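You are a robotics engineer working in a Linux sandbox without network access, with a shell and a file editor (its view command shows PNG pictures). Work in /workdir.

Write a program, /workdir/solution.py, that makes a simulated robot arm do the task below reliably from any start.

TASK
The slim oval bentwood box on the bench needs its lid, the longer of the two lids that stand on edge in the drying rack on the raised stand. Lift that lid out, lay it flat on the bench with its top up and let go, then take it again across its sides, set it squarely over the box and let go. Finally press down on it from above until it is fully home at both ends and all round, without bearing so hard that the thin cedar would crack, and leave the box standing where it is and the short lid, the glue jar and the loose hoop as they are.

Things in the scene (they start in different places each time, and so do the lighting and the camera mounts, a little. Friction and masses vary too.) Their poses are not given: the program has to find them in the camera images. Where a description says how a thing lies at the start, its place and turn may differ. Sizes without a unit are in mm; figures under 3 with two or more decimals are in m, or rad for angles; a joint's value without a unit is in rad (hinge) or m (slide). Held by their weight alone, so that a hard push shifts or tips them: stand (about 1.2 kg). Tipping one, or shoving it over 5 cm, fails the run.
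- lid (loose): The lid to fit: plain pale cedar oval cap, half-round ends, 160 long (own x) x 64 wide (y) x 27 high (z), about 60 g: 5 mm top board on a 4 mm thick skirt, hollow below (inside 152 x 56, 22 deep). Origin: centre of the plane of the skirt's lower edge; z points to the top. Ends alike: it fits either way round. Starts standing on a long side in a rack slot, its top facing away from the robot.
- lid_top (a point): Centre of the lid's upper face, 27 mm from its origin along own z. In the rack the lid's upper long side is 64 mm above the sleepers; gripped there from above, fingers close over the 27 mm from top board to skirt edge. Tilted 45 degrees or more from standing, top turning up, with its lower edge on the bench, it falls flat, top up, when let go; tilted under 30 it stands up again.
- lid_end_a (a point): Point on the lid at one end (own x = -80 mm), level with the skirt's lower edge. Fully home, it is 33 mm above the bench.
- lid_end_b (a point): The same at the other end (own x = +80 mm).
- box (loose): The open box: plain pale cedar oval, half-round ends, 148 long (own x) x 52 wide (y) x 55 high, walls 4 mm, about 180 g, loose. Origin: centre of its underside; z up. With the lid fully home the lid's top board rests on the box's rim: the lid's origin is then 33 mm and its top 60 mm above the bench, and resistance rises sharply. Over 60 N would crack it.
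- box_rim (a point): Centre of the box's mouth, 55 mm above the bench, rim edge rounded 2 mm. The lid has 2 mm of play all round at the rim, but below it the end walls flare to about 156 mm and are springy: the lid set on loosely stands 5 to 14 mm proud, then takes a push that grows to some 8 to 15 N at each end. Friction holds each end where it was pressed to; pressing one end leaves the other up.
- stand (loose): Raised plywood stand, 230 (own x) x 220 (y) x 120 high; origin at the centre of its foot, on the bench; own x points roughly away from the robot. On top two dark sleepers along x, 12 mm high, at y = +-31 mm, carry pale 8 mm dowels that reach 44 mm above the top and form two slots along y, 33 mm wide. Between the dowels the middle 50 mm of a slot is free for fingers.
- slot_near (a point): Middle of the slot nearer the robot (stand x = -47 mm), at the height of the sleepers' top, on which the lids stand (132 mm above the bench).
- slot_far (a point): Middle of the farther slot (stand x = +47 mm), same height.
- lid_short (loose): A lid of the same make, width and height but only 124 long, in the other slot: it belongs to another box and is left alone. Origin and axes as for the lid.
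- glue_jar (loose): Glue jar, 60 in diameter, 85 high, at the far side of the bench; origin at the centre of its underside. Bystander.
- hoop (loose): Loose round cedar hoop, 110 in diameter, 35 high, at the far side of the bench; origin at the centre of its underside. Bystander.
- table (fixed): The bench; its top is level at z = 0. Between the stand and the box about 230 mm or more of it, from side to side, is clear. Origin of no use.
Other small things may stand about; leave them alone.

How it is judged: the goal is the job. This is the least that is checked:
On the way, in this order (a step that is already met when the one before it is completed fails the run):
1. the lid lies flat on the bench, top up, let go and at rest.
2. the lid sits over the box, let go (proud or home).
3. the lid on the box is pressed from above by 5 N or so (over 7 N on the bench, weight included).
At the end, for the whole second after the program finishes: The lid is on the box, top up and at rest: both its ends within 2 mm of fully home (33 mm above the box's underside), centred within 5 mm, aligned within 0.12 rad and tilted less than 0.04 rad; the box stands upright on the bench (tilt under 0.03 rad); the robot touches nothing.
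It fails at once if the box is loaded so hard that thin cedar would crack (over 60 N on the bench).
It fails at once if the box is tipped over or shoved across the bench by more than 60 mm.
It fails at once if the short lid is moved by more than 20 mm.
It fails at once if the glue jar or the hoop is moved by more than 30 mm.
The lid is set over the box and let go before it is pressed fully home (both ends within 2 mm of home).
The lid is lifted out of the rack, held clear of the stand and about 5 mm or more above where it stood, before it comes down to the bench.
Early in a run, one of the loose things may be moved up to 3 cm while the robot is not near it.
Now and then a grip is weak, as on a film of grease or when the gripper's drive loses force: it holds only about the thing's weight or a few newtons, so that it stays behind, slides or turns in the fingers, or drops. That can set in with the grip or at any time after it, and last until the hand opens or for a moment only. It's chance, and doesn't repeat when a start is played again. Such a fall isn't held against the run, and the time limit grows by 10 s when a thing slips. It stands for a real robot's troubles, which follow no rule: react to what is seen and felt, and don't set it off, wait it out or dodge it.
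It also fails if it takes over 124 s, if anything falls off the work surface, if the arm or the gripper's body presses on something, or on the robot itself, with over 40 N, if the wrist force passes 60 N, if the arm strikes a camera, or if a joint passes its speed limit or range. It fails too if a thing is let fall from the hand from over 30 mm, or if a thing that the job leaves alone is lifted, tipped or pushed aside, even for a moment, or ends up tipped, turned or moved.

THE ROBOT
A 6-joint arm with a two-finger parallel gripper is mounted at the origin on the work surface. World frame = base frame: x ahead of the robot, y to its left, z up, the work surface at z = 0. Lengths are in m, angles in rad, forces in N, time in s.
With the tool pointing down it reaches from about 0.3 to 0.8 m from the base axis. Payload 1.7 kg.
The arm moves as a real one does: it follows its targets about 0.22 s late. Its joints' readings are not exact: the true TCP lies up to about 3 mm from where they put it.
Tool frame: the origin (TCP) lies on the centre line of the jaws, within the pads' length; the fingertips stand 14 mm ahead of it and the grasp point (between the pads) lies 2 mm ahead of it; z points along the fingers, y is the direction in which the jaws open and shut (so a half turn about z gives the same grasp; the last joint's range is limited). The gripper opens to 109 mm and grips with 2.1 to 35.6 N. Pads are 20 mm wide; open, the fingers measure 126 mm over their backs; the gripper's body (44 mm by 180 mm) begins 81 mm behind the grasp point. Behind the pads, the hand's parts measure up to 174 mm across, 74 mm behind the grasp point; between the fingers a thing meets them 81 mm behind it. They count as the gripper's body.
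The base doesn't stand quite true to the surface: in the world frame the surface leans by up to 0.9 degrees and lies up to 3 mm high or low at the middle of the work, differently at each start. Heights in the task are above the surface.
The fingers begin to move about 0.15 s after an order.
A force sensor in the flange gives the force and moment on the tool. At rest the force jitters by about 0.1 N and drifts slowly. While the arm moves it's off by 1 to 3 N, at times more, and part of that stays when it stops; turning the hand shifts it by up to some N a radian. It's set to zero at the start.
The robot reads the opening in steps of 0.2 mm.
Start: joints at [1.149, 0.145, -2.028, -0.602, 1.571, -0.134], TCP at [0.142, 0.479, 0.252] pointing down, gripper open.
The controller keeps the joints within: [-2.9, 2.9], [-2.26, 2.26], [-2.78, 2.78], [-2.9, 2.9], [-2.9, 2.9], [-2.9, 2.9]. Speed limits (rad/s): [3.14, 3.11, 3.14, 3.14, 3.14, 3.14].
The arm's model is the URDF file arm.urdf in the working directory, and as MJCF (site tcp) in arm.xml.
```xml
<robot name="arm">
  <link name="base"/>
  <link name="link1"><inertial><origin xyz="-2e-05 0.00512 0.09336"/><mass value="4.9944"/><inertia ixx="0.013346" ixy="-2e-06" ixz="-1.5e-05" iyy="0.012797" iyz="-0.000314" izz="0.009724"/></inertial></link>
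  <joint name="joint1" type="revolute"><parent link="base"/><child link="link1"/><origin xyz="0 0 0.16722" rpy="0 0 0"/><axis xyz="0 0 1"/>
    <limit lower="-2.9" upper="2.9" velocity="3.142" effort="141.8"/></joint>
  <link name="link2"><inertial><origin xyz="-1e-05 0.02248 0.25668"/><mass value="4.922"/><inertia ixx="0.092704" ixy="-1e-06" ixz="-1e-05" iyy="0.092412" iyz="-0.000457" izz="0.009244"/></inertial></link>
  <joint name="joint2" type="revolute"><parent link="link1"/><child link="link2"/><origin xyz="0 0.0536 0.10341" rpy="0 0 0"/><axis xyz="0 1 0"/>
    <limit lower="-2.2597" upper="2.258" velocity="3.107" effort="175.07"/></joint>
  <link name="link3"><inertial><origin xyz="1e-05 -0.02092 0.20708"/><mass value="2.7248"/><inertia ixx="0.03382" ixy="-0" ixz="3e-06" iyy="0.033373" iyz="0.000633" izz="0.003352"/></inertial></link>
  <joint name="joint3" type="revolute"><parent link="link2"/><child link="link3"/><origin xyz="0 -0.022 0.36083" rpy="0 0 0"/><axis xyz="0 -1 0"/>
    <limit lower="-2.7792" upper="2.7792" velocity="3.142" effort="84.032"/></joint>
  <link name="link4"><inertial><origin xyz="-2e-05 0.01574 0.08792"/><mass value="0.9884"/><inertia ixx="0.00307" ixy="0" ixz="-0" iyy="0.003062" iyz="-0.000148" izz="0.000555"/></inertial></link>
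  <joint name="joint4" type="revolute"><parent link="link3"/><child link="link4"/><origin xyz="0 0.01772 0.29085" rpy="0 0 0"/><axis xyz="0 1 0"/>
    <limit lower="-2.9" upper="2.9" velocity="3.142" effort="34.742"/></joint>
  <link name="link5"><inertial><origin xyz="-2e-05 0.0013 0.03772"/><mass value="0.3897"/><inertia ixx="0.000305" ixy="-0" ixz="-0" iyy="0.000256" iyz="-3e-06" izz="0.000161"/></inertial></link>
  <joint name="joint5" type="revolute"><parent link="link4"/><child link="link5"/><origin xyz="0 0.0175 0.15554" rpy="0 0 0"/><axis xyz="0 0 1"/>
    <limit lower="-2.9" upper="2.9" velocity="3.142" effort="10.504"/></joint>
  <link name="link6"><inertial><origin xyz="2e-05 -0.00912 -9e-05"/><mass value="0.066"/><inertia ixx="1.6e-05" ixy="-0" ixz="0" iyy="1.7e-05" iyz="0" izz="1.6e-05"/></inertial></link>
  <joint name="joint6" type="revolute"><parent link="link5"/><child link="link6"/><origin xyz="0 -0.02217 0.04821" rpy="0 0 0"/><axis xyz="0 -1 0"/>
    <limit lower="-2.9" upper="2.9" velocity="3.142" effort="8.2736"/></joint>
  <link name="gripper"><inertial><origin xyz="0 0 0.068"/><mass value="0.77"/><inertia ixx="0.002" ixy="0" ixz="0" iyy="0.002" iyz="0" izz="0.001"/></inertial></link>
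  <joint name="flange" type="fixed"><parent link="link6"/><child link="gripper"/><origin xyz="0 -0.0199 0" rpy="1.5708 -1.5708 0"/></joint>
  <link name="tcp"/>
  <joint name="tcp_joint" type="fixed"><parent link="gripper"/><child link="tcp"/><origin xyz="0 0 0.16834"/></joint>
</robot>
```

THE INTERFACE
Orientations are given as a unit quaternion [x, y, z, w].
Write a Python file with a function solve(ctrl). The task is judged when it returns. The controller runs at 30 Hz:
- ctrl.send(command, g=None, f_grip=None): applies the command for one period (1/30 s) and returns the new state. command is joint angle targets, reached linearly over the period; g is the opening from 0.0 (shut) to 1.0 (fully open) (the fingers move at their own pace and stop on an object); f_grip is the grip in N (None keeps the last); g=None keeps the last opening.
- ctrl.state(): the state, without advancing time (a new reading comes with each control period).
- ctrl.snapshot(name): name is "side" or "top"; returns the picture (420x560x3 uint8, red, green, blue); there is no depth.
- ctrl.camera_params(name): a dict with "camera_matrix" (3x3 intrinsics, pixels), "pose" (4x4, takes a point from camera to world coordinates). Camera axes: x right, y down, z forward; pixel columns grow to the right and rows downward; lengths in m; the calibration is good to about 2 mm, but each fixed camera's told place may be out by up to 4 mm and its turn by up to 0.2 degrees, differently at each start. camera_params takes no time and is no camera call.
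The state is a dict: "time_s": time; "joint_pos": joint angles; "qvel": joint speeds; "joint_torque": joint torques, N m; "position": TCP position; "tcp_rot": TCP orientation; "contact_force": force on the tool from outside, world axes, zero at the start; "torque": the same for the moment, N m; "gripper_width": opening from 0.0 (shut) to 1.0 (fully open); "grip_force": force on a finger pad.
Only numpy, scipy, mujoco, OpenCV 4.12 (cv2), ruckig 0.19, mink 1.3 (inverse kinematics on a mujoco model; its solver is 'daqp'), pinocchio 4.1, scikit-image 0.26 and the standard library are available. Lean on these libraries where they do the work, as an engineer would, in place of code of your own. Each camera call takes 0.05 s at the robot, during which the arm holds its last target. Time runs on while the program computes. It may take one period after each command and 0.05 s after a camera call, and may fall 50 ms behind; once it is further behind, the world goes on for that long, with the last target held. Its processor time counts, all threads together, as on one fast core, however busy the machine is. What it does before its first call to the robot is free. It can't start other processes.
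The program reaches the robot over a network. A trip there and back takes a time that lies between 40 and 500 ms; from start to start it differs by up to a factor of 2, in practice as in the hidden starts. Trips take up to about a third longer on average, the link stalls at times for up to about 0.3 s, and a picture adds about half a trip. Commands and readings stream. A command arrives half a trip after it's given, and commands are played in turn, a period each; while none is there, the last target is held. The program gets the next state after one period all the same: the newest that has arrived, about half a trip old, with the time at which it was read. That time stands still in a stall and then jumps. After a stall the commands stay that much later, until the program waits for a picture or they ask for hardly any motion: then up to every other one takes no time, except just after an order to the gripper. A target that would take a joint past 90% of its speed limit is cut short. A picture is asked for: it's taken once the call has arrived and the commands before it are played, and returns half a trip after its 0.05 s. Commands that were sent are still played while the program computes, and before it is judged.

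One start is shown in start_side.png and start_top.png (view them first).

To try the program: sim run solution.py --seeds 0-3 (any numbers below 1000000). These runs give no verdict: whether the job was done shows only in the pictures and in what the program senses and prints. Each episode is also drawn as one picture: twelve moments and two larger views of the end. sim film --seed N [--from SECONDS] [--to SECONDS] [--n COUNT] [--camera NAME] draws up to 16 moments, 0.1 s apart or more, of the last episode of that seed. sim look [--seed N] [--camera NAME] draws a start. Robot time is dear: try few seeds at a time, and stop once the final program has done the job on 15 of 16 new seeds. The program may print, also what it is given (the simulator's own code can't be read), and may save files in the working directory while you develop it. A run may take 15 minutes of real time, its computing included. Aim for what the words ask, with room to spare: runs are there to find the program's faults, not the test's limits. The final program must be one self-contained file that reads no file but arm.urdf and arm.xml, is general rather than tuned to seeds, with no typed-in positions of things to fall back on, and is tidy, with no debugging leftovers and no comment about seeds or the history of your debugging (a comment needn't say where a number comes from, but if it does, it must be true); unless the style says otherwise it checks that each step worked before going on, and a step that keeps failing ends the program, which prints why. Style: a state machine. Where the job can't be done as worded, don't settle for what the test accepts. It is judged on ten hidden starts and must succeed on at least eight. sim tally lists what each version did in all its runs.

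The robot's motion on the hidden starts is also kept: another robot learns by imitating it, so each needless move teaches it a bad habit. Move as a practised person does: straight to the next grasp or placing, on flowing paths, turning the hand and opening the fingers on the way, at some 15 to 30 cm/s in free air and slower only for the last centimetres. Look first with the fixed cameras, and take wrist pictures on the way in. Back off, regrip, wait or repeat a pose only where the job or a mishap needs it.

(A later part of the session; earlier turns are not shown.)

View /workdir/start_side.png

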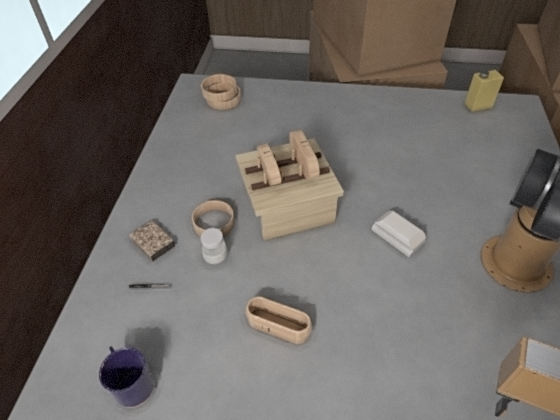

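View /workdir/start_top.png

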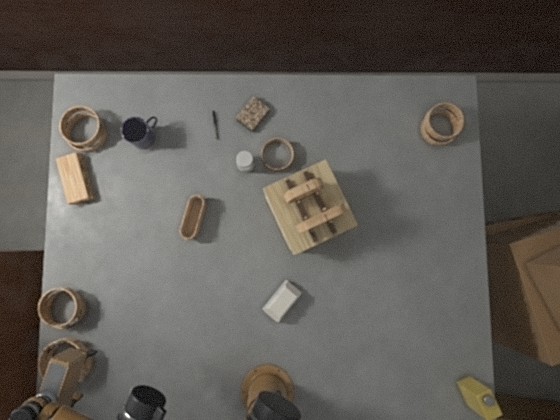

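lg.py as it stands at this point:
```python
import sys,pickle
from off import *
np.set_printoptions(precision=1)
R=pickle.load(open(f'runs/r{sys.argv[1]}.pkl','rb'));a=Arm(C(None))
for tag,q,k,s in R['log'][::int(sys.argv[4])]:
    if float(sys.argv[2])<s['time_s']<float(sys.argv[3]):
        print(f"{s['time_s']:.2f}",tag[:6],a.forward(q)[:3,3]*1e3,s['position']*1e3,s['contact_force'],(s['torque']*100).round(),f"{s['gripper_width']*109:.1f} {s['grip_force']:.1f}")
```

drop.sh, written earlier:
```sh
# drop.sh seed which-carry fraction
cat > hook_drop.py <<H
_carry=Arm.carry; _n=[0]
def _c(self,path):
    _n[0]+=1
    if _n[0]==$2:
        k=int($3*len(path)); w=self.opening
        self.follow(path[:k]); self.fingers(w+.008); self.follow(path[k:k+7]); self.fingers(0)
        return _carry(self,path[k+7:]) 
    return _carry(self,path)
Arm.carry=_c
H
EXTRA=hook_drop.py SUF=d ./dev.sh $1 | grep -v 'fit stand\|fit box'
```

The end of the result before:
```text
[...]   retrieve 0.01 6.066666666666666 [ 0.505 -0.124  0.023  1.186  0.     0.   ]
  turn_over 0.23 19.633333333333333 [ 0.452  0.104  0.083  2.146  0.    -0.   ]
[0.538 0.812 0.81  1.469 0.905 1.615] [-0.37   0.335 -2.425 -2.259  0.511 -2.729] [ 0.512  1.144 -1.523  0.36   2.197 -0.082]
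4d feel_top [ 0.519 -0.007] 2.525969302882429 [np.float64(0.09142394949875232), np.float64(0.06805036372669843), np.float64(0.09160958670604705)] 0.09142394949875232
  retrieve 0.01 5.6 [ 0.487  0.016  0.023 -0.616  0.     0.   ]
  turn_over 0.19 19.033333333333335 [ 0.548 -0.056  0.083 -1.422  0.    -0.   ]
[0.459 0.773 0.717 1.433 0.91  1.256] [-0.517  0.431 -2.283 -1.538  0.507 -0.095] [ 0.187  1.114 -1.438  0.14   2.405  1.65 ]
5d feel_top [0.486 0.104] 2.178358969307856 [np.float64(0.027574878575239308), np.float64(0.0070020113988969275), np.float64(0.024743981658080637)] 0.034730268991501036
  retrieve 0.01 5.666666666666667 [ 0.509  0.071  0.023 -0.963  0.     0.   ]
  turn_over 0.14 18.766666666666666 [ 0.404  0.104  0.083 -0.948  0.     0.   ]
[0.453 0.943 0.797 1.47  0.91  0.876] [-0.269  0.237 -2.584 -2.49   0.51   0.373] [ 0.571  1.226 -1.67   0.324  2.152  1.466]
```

```bash
cd /workdir; bash drop.sh 4 1 0.68;  bash drop.sh 3 1 0.5
```

```text
seed 4: ran (45.42 s, 0.38 s of it while the program computed)
  peaks (forces smoothed over 0.04 s; joint_speed as a share of its limit): {'wrist_N': 33.79, 'joint_speed': 0.52}
  printed:
    9.8 s: the lid slipped on the way to the bench
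    26.6 s: the lid slipped on the way to the box
    44.0 s: the lid is home
    0.0 survey
    0.8 reach_rack
    5.0 take_on_edge
    6.5 lay_flat
    9.8 search
      fit lid d=[-8.2  6.4 -0.  -0.   0.   6.3] 0.45 70
      fit lid d=[ 2.  -3.7 -0.   0.   0.   6.4] 0.77 112
    12.2 reach_standing
    13.2 take_on_edge
    14.7 lay_flat
      feel free=54.9 floor=36.9 -> True 52.1 in 1.1s w=[-0.43  0.99  5.43  1.08 -0.14  0.19]
    19.8 check_flat
      fit lid d=[-1.1 -1.4 -0.  -0.   0.  -0.3] 1.00 105
    20.8 feel_top
      feel free=49.0 floor=23.0 -> True 47.1 in 1.0s w=[-2.88  0.96  9.55  0.13  0.49 -0.  ]
    22.9 reach_flat
    23.6 take_flat
      fit lid d=[ 0.9 -0.9  0.  -0.   0.   0.1] 1.00 69
    25.3 line_up
    26.6 search
      fit lid d=[-1.4  6.7  0.   0.  -0.  -3.5] 0.99 163
      fit lid d=[  1.8 -11.2   0.   -0.   -0.   -1.4] 0.60 103
    28.1 reach_flat
    29.4 take_flat
      fit lid d=[-0.2 -0.7  0.  -0.   0.   0.1] 1.00 68
    31.1 line_up
      fit lid d=[-0.2  0.6 -0.  -0.   0.   0. ] 0.90 38
    33.5 set_on
      feel free=81.5 floor=66.5 -> False 69.3 in 1.7s w=[-0.3   0.67  0.72  0.09  0.    0.01]
    36.0 press
      feel free=94.0 floor=54.0 -> True 80.0 in 2.1s w=[-5.35  3.75 26.46  0.53  0.97 -0.08]
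      feel free=94.0 floor=54.0 -> True 79.9 in 2.1s w=[-3.53  3.14 24.35  0.66  0.92  0.02]
    43.4 inspect
seed 4 drawn, picture: /workdir/pics/film_68_4.png
seed 3: ran (37.07 s, 0.26 s of it while the program computed)
  peaks (forces smoothed over 0.04 s; joint_speed as a share of its limit): {'wrist_N': 32.72, 'joint_speed': 0.51}
  printed:
    9.4 s: the lid slipped on the way to the bench
    18.7 s: the grip is weak (4.5 N)
    20.6 s: the grip is weak (3.0 N)
    35.6 s: the lid is home
    0.0 survey
    0.6 reach_rack
    5.3 take_on_edge
    6.8 lay_flat
    9.4 search
      fit lid d=[-6.2  5.6  0.   0.  -0.  -8.9] 0.94 117
      fit lid d=[  6.9  21.3   0.    0.   -0.  -14.4] 0.30 39
    11.7 feel_top
      feel free=49.0 floor=23.0 -> True 39.5 in 1.9s w=[-0.41 -0.49  3.63  0.04  0.1   0.  ]
    15.8 reach_flat
    16.5 take_flat
    18.7 take_flat
    20.6 take_flat
      fit lid d=[ 0.2 -3.   0.  -0.  -0.  -0.1] 1.00 44
    21.8 line_up
      fit lid d=[ 1.3 -2.9  0.  -0.  -0.  -0. ] 0.93 76
    25.1 set_on
      feel free=82.3 floor=67.3 -> False 69.8 in 1.6s w=[ 0.42 -0.85  0.39 -0.03 -0.1  -0.01]
    27.4 press
      feel free=94.0 floor=54.0 -> True 73.7 in 2.5s w=[-3.93 -2.35 24.21 -0.45  0.67 -0.08]
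      feel free=87.7 floor=47.7 -> True 75.4 in 1.9s w=[-5.43 -1.32 26.8  -0.26  1.13  0.03]
    35.2 inspect
seed 3 drawn, picture: /workdir/pics/film_69_3.png
```

```bash
cd /workdir; python lg.py 3d 17.3 22.2 2 | cut -c1-200; echo; python lg.py 4d 24.6 26.7 2
```

View /workdir/pics/film_68_4.png

```text
17.33 take_f [528.5 -91.6  23. ] [526.1 -90.9  34.9] [ 0.3 -1.3 -1.1] [-2. -0. -0.] 93.9 0.0
17.43 take_f [528.5 -91.6  23. ] [524.8 -90.5  26.3] [-0.8 -1.  -1.4] [-2.  2. -0.] 93.9 0.0
17.50 take_f [528.5 -91.6  23. ] [525.3 -90.6  23.4] [ 0.1 -0.8 -1.4] [-2.  0. -1.] 93.9 0.0
17.57 take_f [528.5 -91.6  23. ] [526.4 -91.   23. ] [ 0.1 -0.3 -1. ] [-2. -0. -0.] 93.9 0.0
17.62 take_f [528.5 -91.6  23. ] [527.3 -91.2  23.3] [-0.  -0.8 -0.7] [-2. -0. -1.] 93.9 0.0
18.07 take_f [528.5 -91.6  23. ] [528.8 -91.7  23.5] [ 0.4 -0.5  0.6] [-7. -8. -1.] 64.0 14.1
18.12 take_f [528.5 -91.6  23. ] [528.7 -91.7  23.4] [ 0.3 -0.6 -0.2] [-4. -5. -1.] 64.2 3.0
18.19 take_f [528.5 -91.6  23. ] [528.7 -91.6  23.2] [ 1.  -1.1 -0.3] [-3. -6. -1.] 64.2 2.1
18.27 take_f [528.5 -91.6  23. ] [528.6 -91.6  23.1] [ 0.8 -0.9  0. ] [-3. -6. -1.] 64.2 2.1
18.34 take_f [528.5 -91.6  23. ] [528.6 -91.6  23.1] [ 0.9 -0.9 -0.1] [-3. -6. -1.] 64.2 2.1
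18.37 take_f [528.5 -91.6  23. ] [528.6 -91.6  23.1] [ 0.8 -0.8  0. ] [-4. -5. -0.] 64.2 2.1
18.43 take_f [528.5 -91.6  23. ] [528.6 -91.6  23.1] [ 0.9 -0.9  0. ] [-4. -6. -1.] 64.2 2.1
18.54 take_f [528.5 -91.6  23. ] [528.6 -91.6  23.1] [ 0.7 -0.9 -0.1] [-2. -1. -1.] 67.6 0.0
18.61 take_f [528.5 -91.6  23. ] [528.6 -91.6  23.1] [ 0.7 -0.9 -0.1] [-2. -1. -1.] 76.3 0.0
18.68 take_f [528.5 -91.6  23. ] [528.6 -91.6  23.1] [ 0.9 -0.8 -0.3] [-2. -1. -1.] 87.5 0.0
18.75 take_f [528.5 -91.6  23. ] [528.6 -91.6  23.1] [ 0.9 -1.  -0.3] [-1. -1. -1.] 92.4 0.0
18.80 take_f [528.5 -91.6  23. ] [528.6 -91.6  23.1] [ 0.7 -0.8 -0.2] [-2. -1. -1.] 93.5 0.0
18.87 take_f [528.5 -91.6  23. ] [528.6 -91.6  23.1] [ 0.8 -0.9 -0.2] [-1. -0. -1.] 93.9 0.0
18.89 take_f [528.5 -91.6  23. ] [528.6 -91.6  23.1] [ 0.9 -0.8 -0.3] [-2. -1. -1.] 93.9 0.0
19.01 take_f [528.5 -91.6  23. ] [528.6 -91.6  23.1] [ 0.9 -0.8 -0.3] [-2. -1. -1.] 93.9 0.0
19.07 take_f [528.5 -91.6  23. ] [528.6 -91.6  23.1] [ 0.9 -0.7 -0.4] [-1. -1. -2.] 93.9 0.0
19.15 take_f [528.5 -91.6  23. ] [528.6 -91.6  23.1] [ 0.9 -0.8 -0.5] [-2. -1. -1.] 93.9 0.0
19.22 take_f [528.5 -91.6  23. ] [528.6 -91.6  23.1] [ 0.7 -0.7 -0.3] [-2. -1. -1.] 93.9 0.0
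19.27 take_f [528.5 -91.6  23. ] [528.6 -91.6  23.1] [ 0.8 -0.5 -0.3] [-1. -1. -1.] 93.9 0.0
19.33 take_f [528.5 -91.6  23. ] [528.6 -91.6  23.1] [ 0.7 -0.9 -0.2] [-2. -1. -1.] 93.9 0.0
19.42 take_f [528.5 -91.6  23. ] [528.6 -91.6  23.1] [ 1.  -1.  -0.1] [-2. -0. -1.] 93.9 0.0
19.46 take_f [528.5 -91.6  23. ] [528.6 -91.6  23.1] [ 0.8 -0.8 -0.3] [-2. -1. -1.] 92.9 0.0
19.93 take_f [528.5 -91.6  23. ] [528.6 -91.6  23.1] [ 0.9 -0.6  0.3] [-4. -6. -1.] 64.2 3.0
19.99 take_f [528.5 -91.6  23. ] [528.6 -91.6  23.1] [ 1.1 -0.6  0.2] [-4. -6. -2.] 64.2 2.5
20.07 take_f [528.5 -91.6  23. ] [528.6 -91.6  23.1] [ 1.1 -0.4  0.1] [-4. -6. -1.] 64.2 2.4
20.12 take_f [528.5 -91.6  23. ] [528.6 -91.6  23.1] [ 1.1 -0.7  0. ] [-4. -6. -1.] 64.2 2.4
20.18 take_f [528.5 -91.6  23. ] [528.6 -91.6  23.1] [ 1.  -0.9  0.1] [-4. -5. -1.] 64.2 2.4
20.25 take_f [528.5 -91.6  23. ] [528.6 -91.6  23.1] [ 1.1 -0.7 -0. ] [-4. -6.  0.] 64.2 2.4
20.34 take_f [528.5 -91.6  23. ] [528.6 -91.6  23.1] [ 0.8 -0.7  0. ] [-1. -1. -0.] 64.6 0.0
20.42 take_f [528.5 -91.6  23. ] [528.6 -91.6  23.1] [ 0.9 -0.6 -0.4] [-1. -1. -0.] 72.6 0.0
20.46 take_f [528.5 -91.6  23. ] [528.6 -91.6  23.1] [ 1.1 -0.5 -0.4] [-1. -0. -1.] 78.6 0.0
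20.52 take_f [528.5 -91.6  23. ] [528.6 -91.6  23.1] [ 0.9 -0.3 -0.1] [-2. -1. -1.] 88.5 0.0
20.59 take_f [528.5 -91.6  23. ] [528.6 -91.6  23.1] [ 1.1 -0.5 -0.2] [-2. -1. -1.] 92.6 0.0
20.68 take_f [528.5 -91.6  23. ] [528.6 -91.6  23.1] [ 0.9 -0.4 -0. ] [-1. -1. -1.] 93.7 0.0
20.74 take_f [528.5 -91.6  23. ] [528.6 -91.6  23.1] [ 0.6 -0.5 -0.2] [-1. -1. -1.] 93.9 0.0
20.76 take_f [528.5 -91.6  23. ] [528.6 -91.6  23.1] [ 0.9 -0.6 -0.2] [-1. -1. -1.] 93.9 0.0
20.82 take_f [528.5 -91.6  23. ] [528.6 -91.6  23.1] [ 0.9 -0.4  0.1] [-2. -1. -2.] 93.9 0.0
20.92 take_f [528.5 -91.6  23. ] [528.6 -91.6  23.1] [ 0.8 -0.4 -0.1] [-1. -1. -1.] 93.9 0.0
21.02 take_f [528.5 -91.6  23. ] [528.6 -91.6  23. ] [ 0.7 -0.4 -0.4] [-1. -1. -1.] 93.9 0.0
21.08 take_f [528.5 -91.6  23. ] [528.6 -91.6  23.1] [ 0.7 -0.5 -0.1] [-2. -1. -1.] 93.9 0.0
21.15 take_f [528.5 -91.6  23. ] [528.6 -91.6  23. ] [ 1.  -0.6 -0.2] [-1. -1. -1.] 93.9 0.0
21.18 take_f [528.5 -91.6  23. ] [528.6 -91.6  23.1] [ 0.8 -0.7 -0.3] [-2. -1. -1.] 93.9 0.0
21.24 take_f [528.5 -91.6  23. ] [528.6 -91.6  23. ] [ 0.8 -0.3  0. ] [-1. -0. -1.] 93.9 0.0
21.34 take_f [528.5 -91.6  23. ] [528.6 -91.6  23. ] [ 1.  -0.7 -0.3] [-1. -1. -1.] 91.3 0.0
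21.79 take_f [528.5 -91.6  23. ] [528.6 -91.6  23.1] [ 0.9 -0.5  0.1] [-3. -2. -1.] 64.0 25.0
21.82 line_u [528.5 -91.6  23.2] [528.6 -91.6  23.1] [ 1.  -0.7  0.1] [-3. -3. -1.] 64.0 25.0
21.88 line_u [528.5 -91.6  24.9] [528.6 -91.6  23.1] [ 0.9 -0.5 -0. ] [-3. -3. -1.] 64.0 25.0
21.99 line_u [528.5 -91.6  29.2] [528.6 -91.6  23.1] [ 0.9 -0.5 -0.1] [-3. -2. -1.] 64.0 25.0
22.05 line_u [528.5 -91.6  36.7] [528.6 -91.6  23.1] [ 0.8 -0.6 -0. ] [-3. -3. -1.] 64.0 25.0
22.08 line_u [528.5 -91.6  47.7] [528.6 -91.6  23.1] [ 0.8 -0.8 -0. ] [-3. -2. -0.] 64.0 25.0
22.15 line_u [528.5 -91.6  61.5] [528.6 -91.6  23.1] [ 0.9 -0.6  0. ] [-3. -3. -1.] 64.0 25.0

24.67 take_f [ 498.5 -105.1   23. ] [ 496.5 -104.4   23.5] [ 1.4  6.3 -0. ] [18. -5. -6.] 93.9 0.0
24.73 take_f [ 498.5 -105.1   23. ] [ 497.4 -104.7   23.4] [1.8 5.9 0.2] [17. -3. -6.] 93.9 0.0
25.28 take_f [ 498.5 -105.1   23. ] [ 498.8 -105.2   23.4] [0.6 6.1 2.6] [23. 11. -5.] 64.0 25.0
25.31 line_u [ 498.5 -105.1   23. ] [ 498.8 -105.2   23.4] [0.4 5.9 2.9] [23. 12. -6.] 64.0 25.0
25.37 line_u [ 498.5 -105.1   24. ] [ 498.9 -105.2   23.4] [0.4 5.8 3.4] [24. 14. -6.] 64.0 25.0
25.48 line_u [ 498.5 -105.1   27.5] [ 498.9 -105.2   23.4] [0.3 5.9 4.4] [26. 17. -6.] 64.0 25.0
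25.54 line_u [ 498.5 -105.1   34.5] [ 498.9 -105.2   23.4] [0.1 5.9 4.9] [26. 19. -6.] 64.0 25.0
25.61 line_u [ 498.5 -105.1   44.9] [ 498.8 -105.2   23.3] [1.  5.6 0.7] [10.  2. -5.] 64.0 11.6
25.68 line_u [ 498.5 -105.1   57.8] [ 498.7 -105.2   23.1] [1.6 5.5 0.4] [ 9. -6. -5.] 64.2 7.5
25.69 line_u [ 498.5 -105.1   71.5] [ 498.7 -105.2   23.1] [1.7 5.6 0.4] [10. -6. -5.] 64.2 7.4
25.74 line_u [ 498.7 -105.2   84.4] [ 498.7 -105.2   23.1] [1.6 5.5 0.3] [12. -4. -5.] 64.2 7.3
25.88 line_u [ 500.  -106.5   94.8] [ 498.7 -105.2   24.5] [ 1.4  5.5 -0.5] [16. -4. -6.] 64.2 7.3
25.94 line_u [ 503.2 -109.7  101.8] [ 498.8 -105.2   27.7] [ 1.6  5.6 -1.3] [20. -3. -7.] 64.2 7.3
25.98 line_u [ 508.9 -115.4  105.3] [ 499.2 -105.3   31.3] [ 1.2  5.9 -0.7] [16. -5. -6.] 64.0 7.3
26.07 line_u [ 517.2 -124.   106.3] [ 499.7 -105.5   41.7] [ 2.2  5.4 -1.8] [17. -6. -6.] 64.0 7.3
26.11 line_u [ 527.4 -135.2  106.3] [ 500.  -105.6   48.3] [1.4 5.2 0.5] [16. -4. -5.] 64.0 7.3
26.19 line_u [ 538.9 -148.6  106.3] [ 500.5 -105.8   63.2] [ 1.7  5.5 -1. ] [16. -6. -5.] 47.2 0.0
26.28 line_u [ 550.6 -163.   106.3] [ 500.1 -106.    78.7] [ 1.  6. -1.] [19. -4. -6.] 18.3 0.0
26.35 line_u [ 562.  -178.   106.3] [ 500.6 -106.8   87.5] [ 0.1  6.9 -0.7] [21. -1. -5.] 4.5 0.0
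26.42 line_u [ 573.  -193.4  106.3] [ 502.9 -109.1   94.7] [0.6 5.5 0.2] [19. -2. -5.] 1.1 0.0
26.48 line_u [ 581.6 -206.3  106.3] [ 507.3 -113.4   99.9] [-0.8  6.3  0.3] [19.  0. -6.] 0.4 0.0
26.54 line_u [ 587.3 -215.2  106.3] [ 512.8 -119.   103.2] [ 0.8  6.1 -0.8] [21.  0. -6.] 0.4 0.0
26.58 line_u [ 590.3 -220.1  106.3] [ 517.9 -124.1  105.7] [1.7 6.2 0.1] [21. -1. -6.] 0.4 0.0
26.63 line_u [ 590.9 -221.   106.3] [ 525.1 -131.6  108. ] [ 1.9  6.8 -0.2] [22. -2. -6.] 0.4 0.0
26.68 search [ 590.9 -221.   106.7] [ 531.4 -138.6  109.1] [3.1 7.1 0.2] [22. -3. -7.] 0.4 0.0
```

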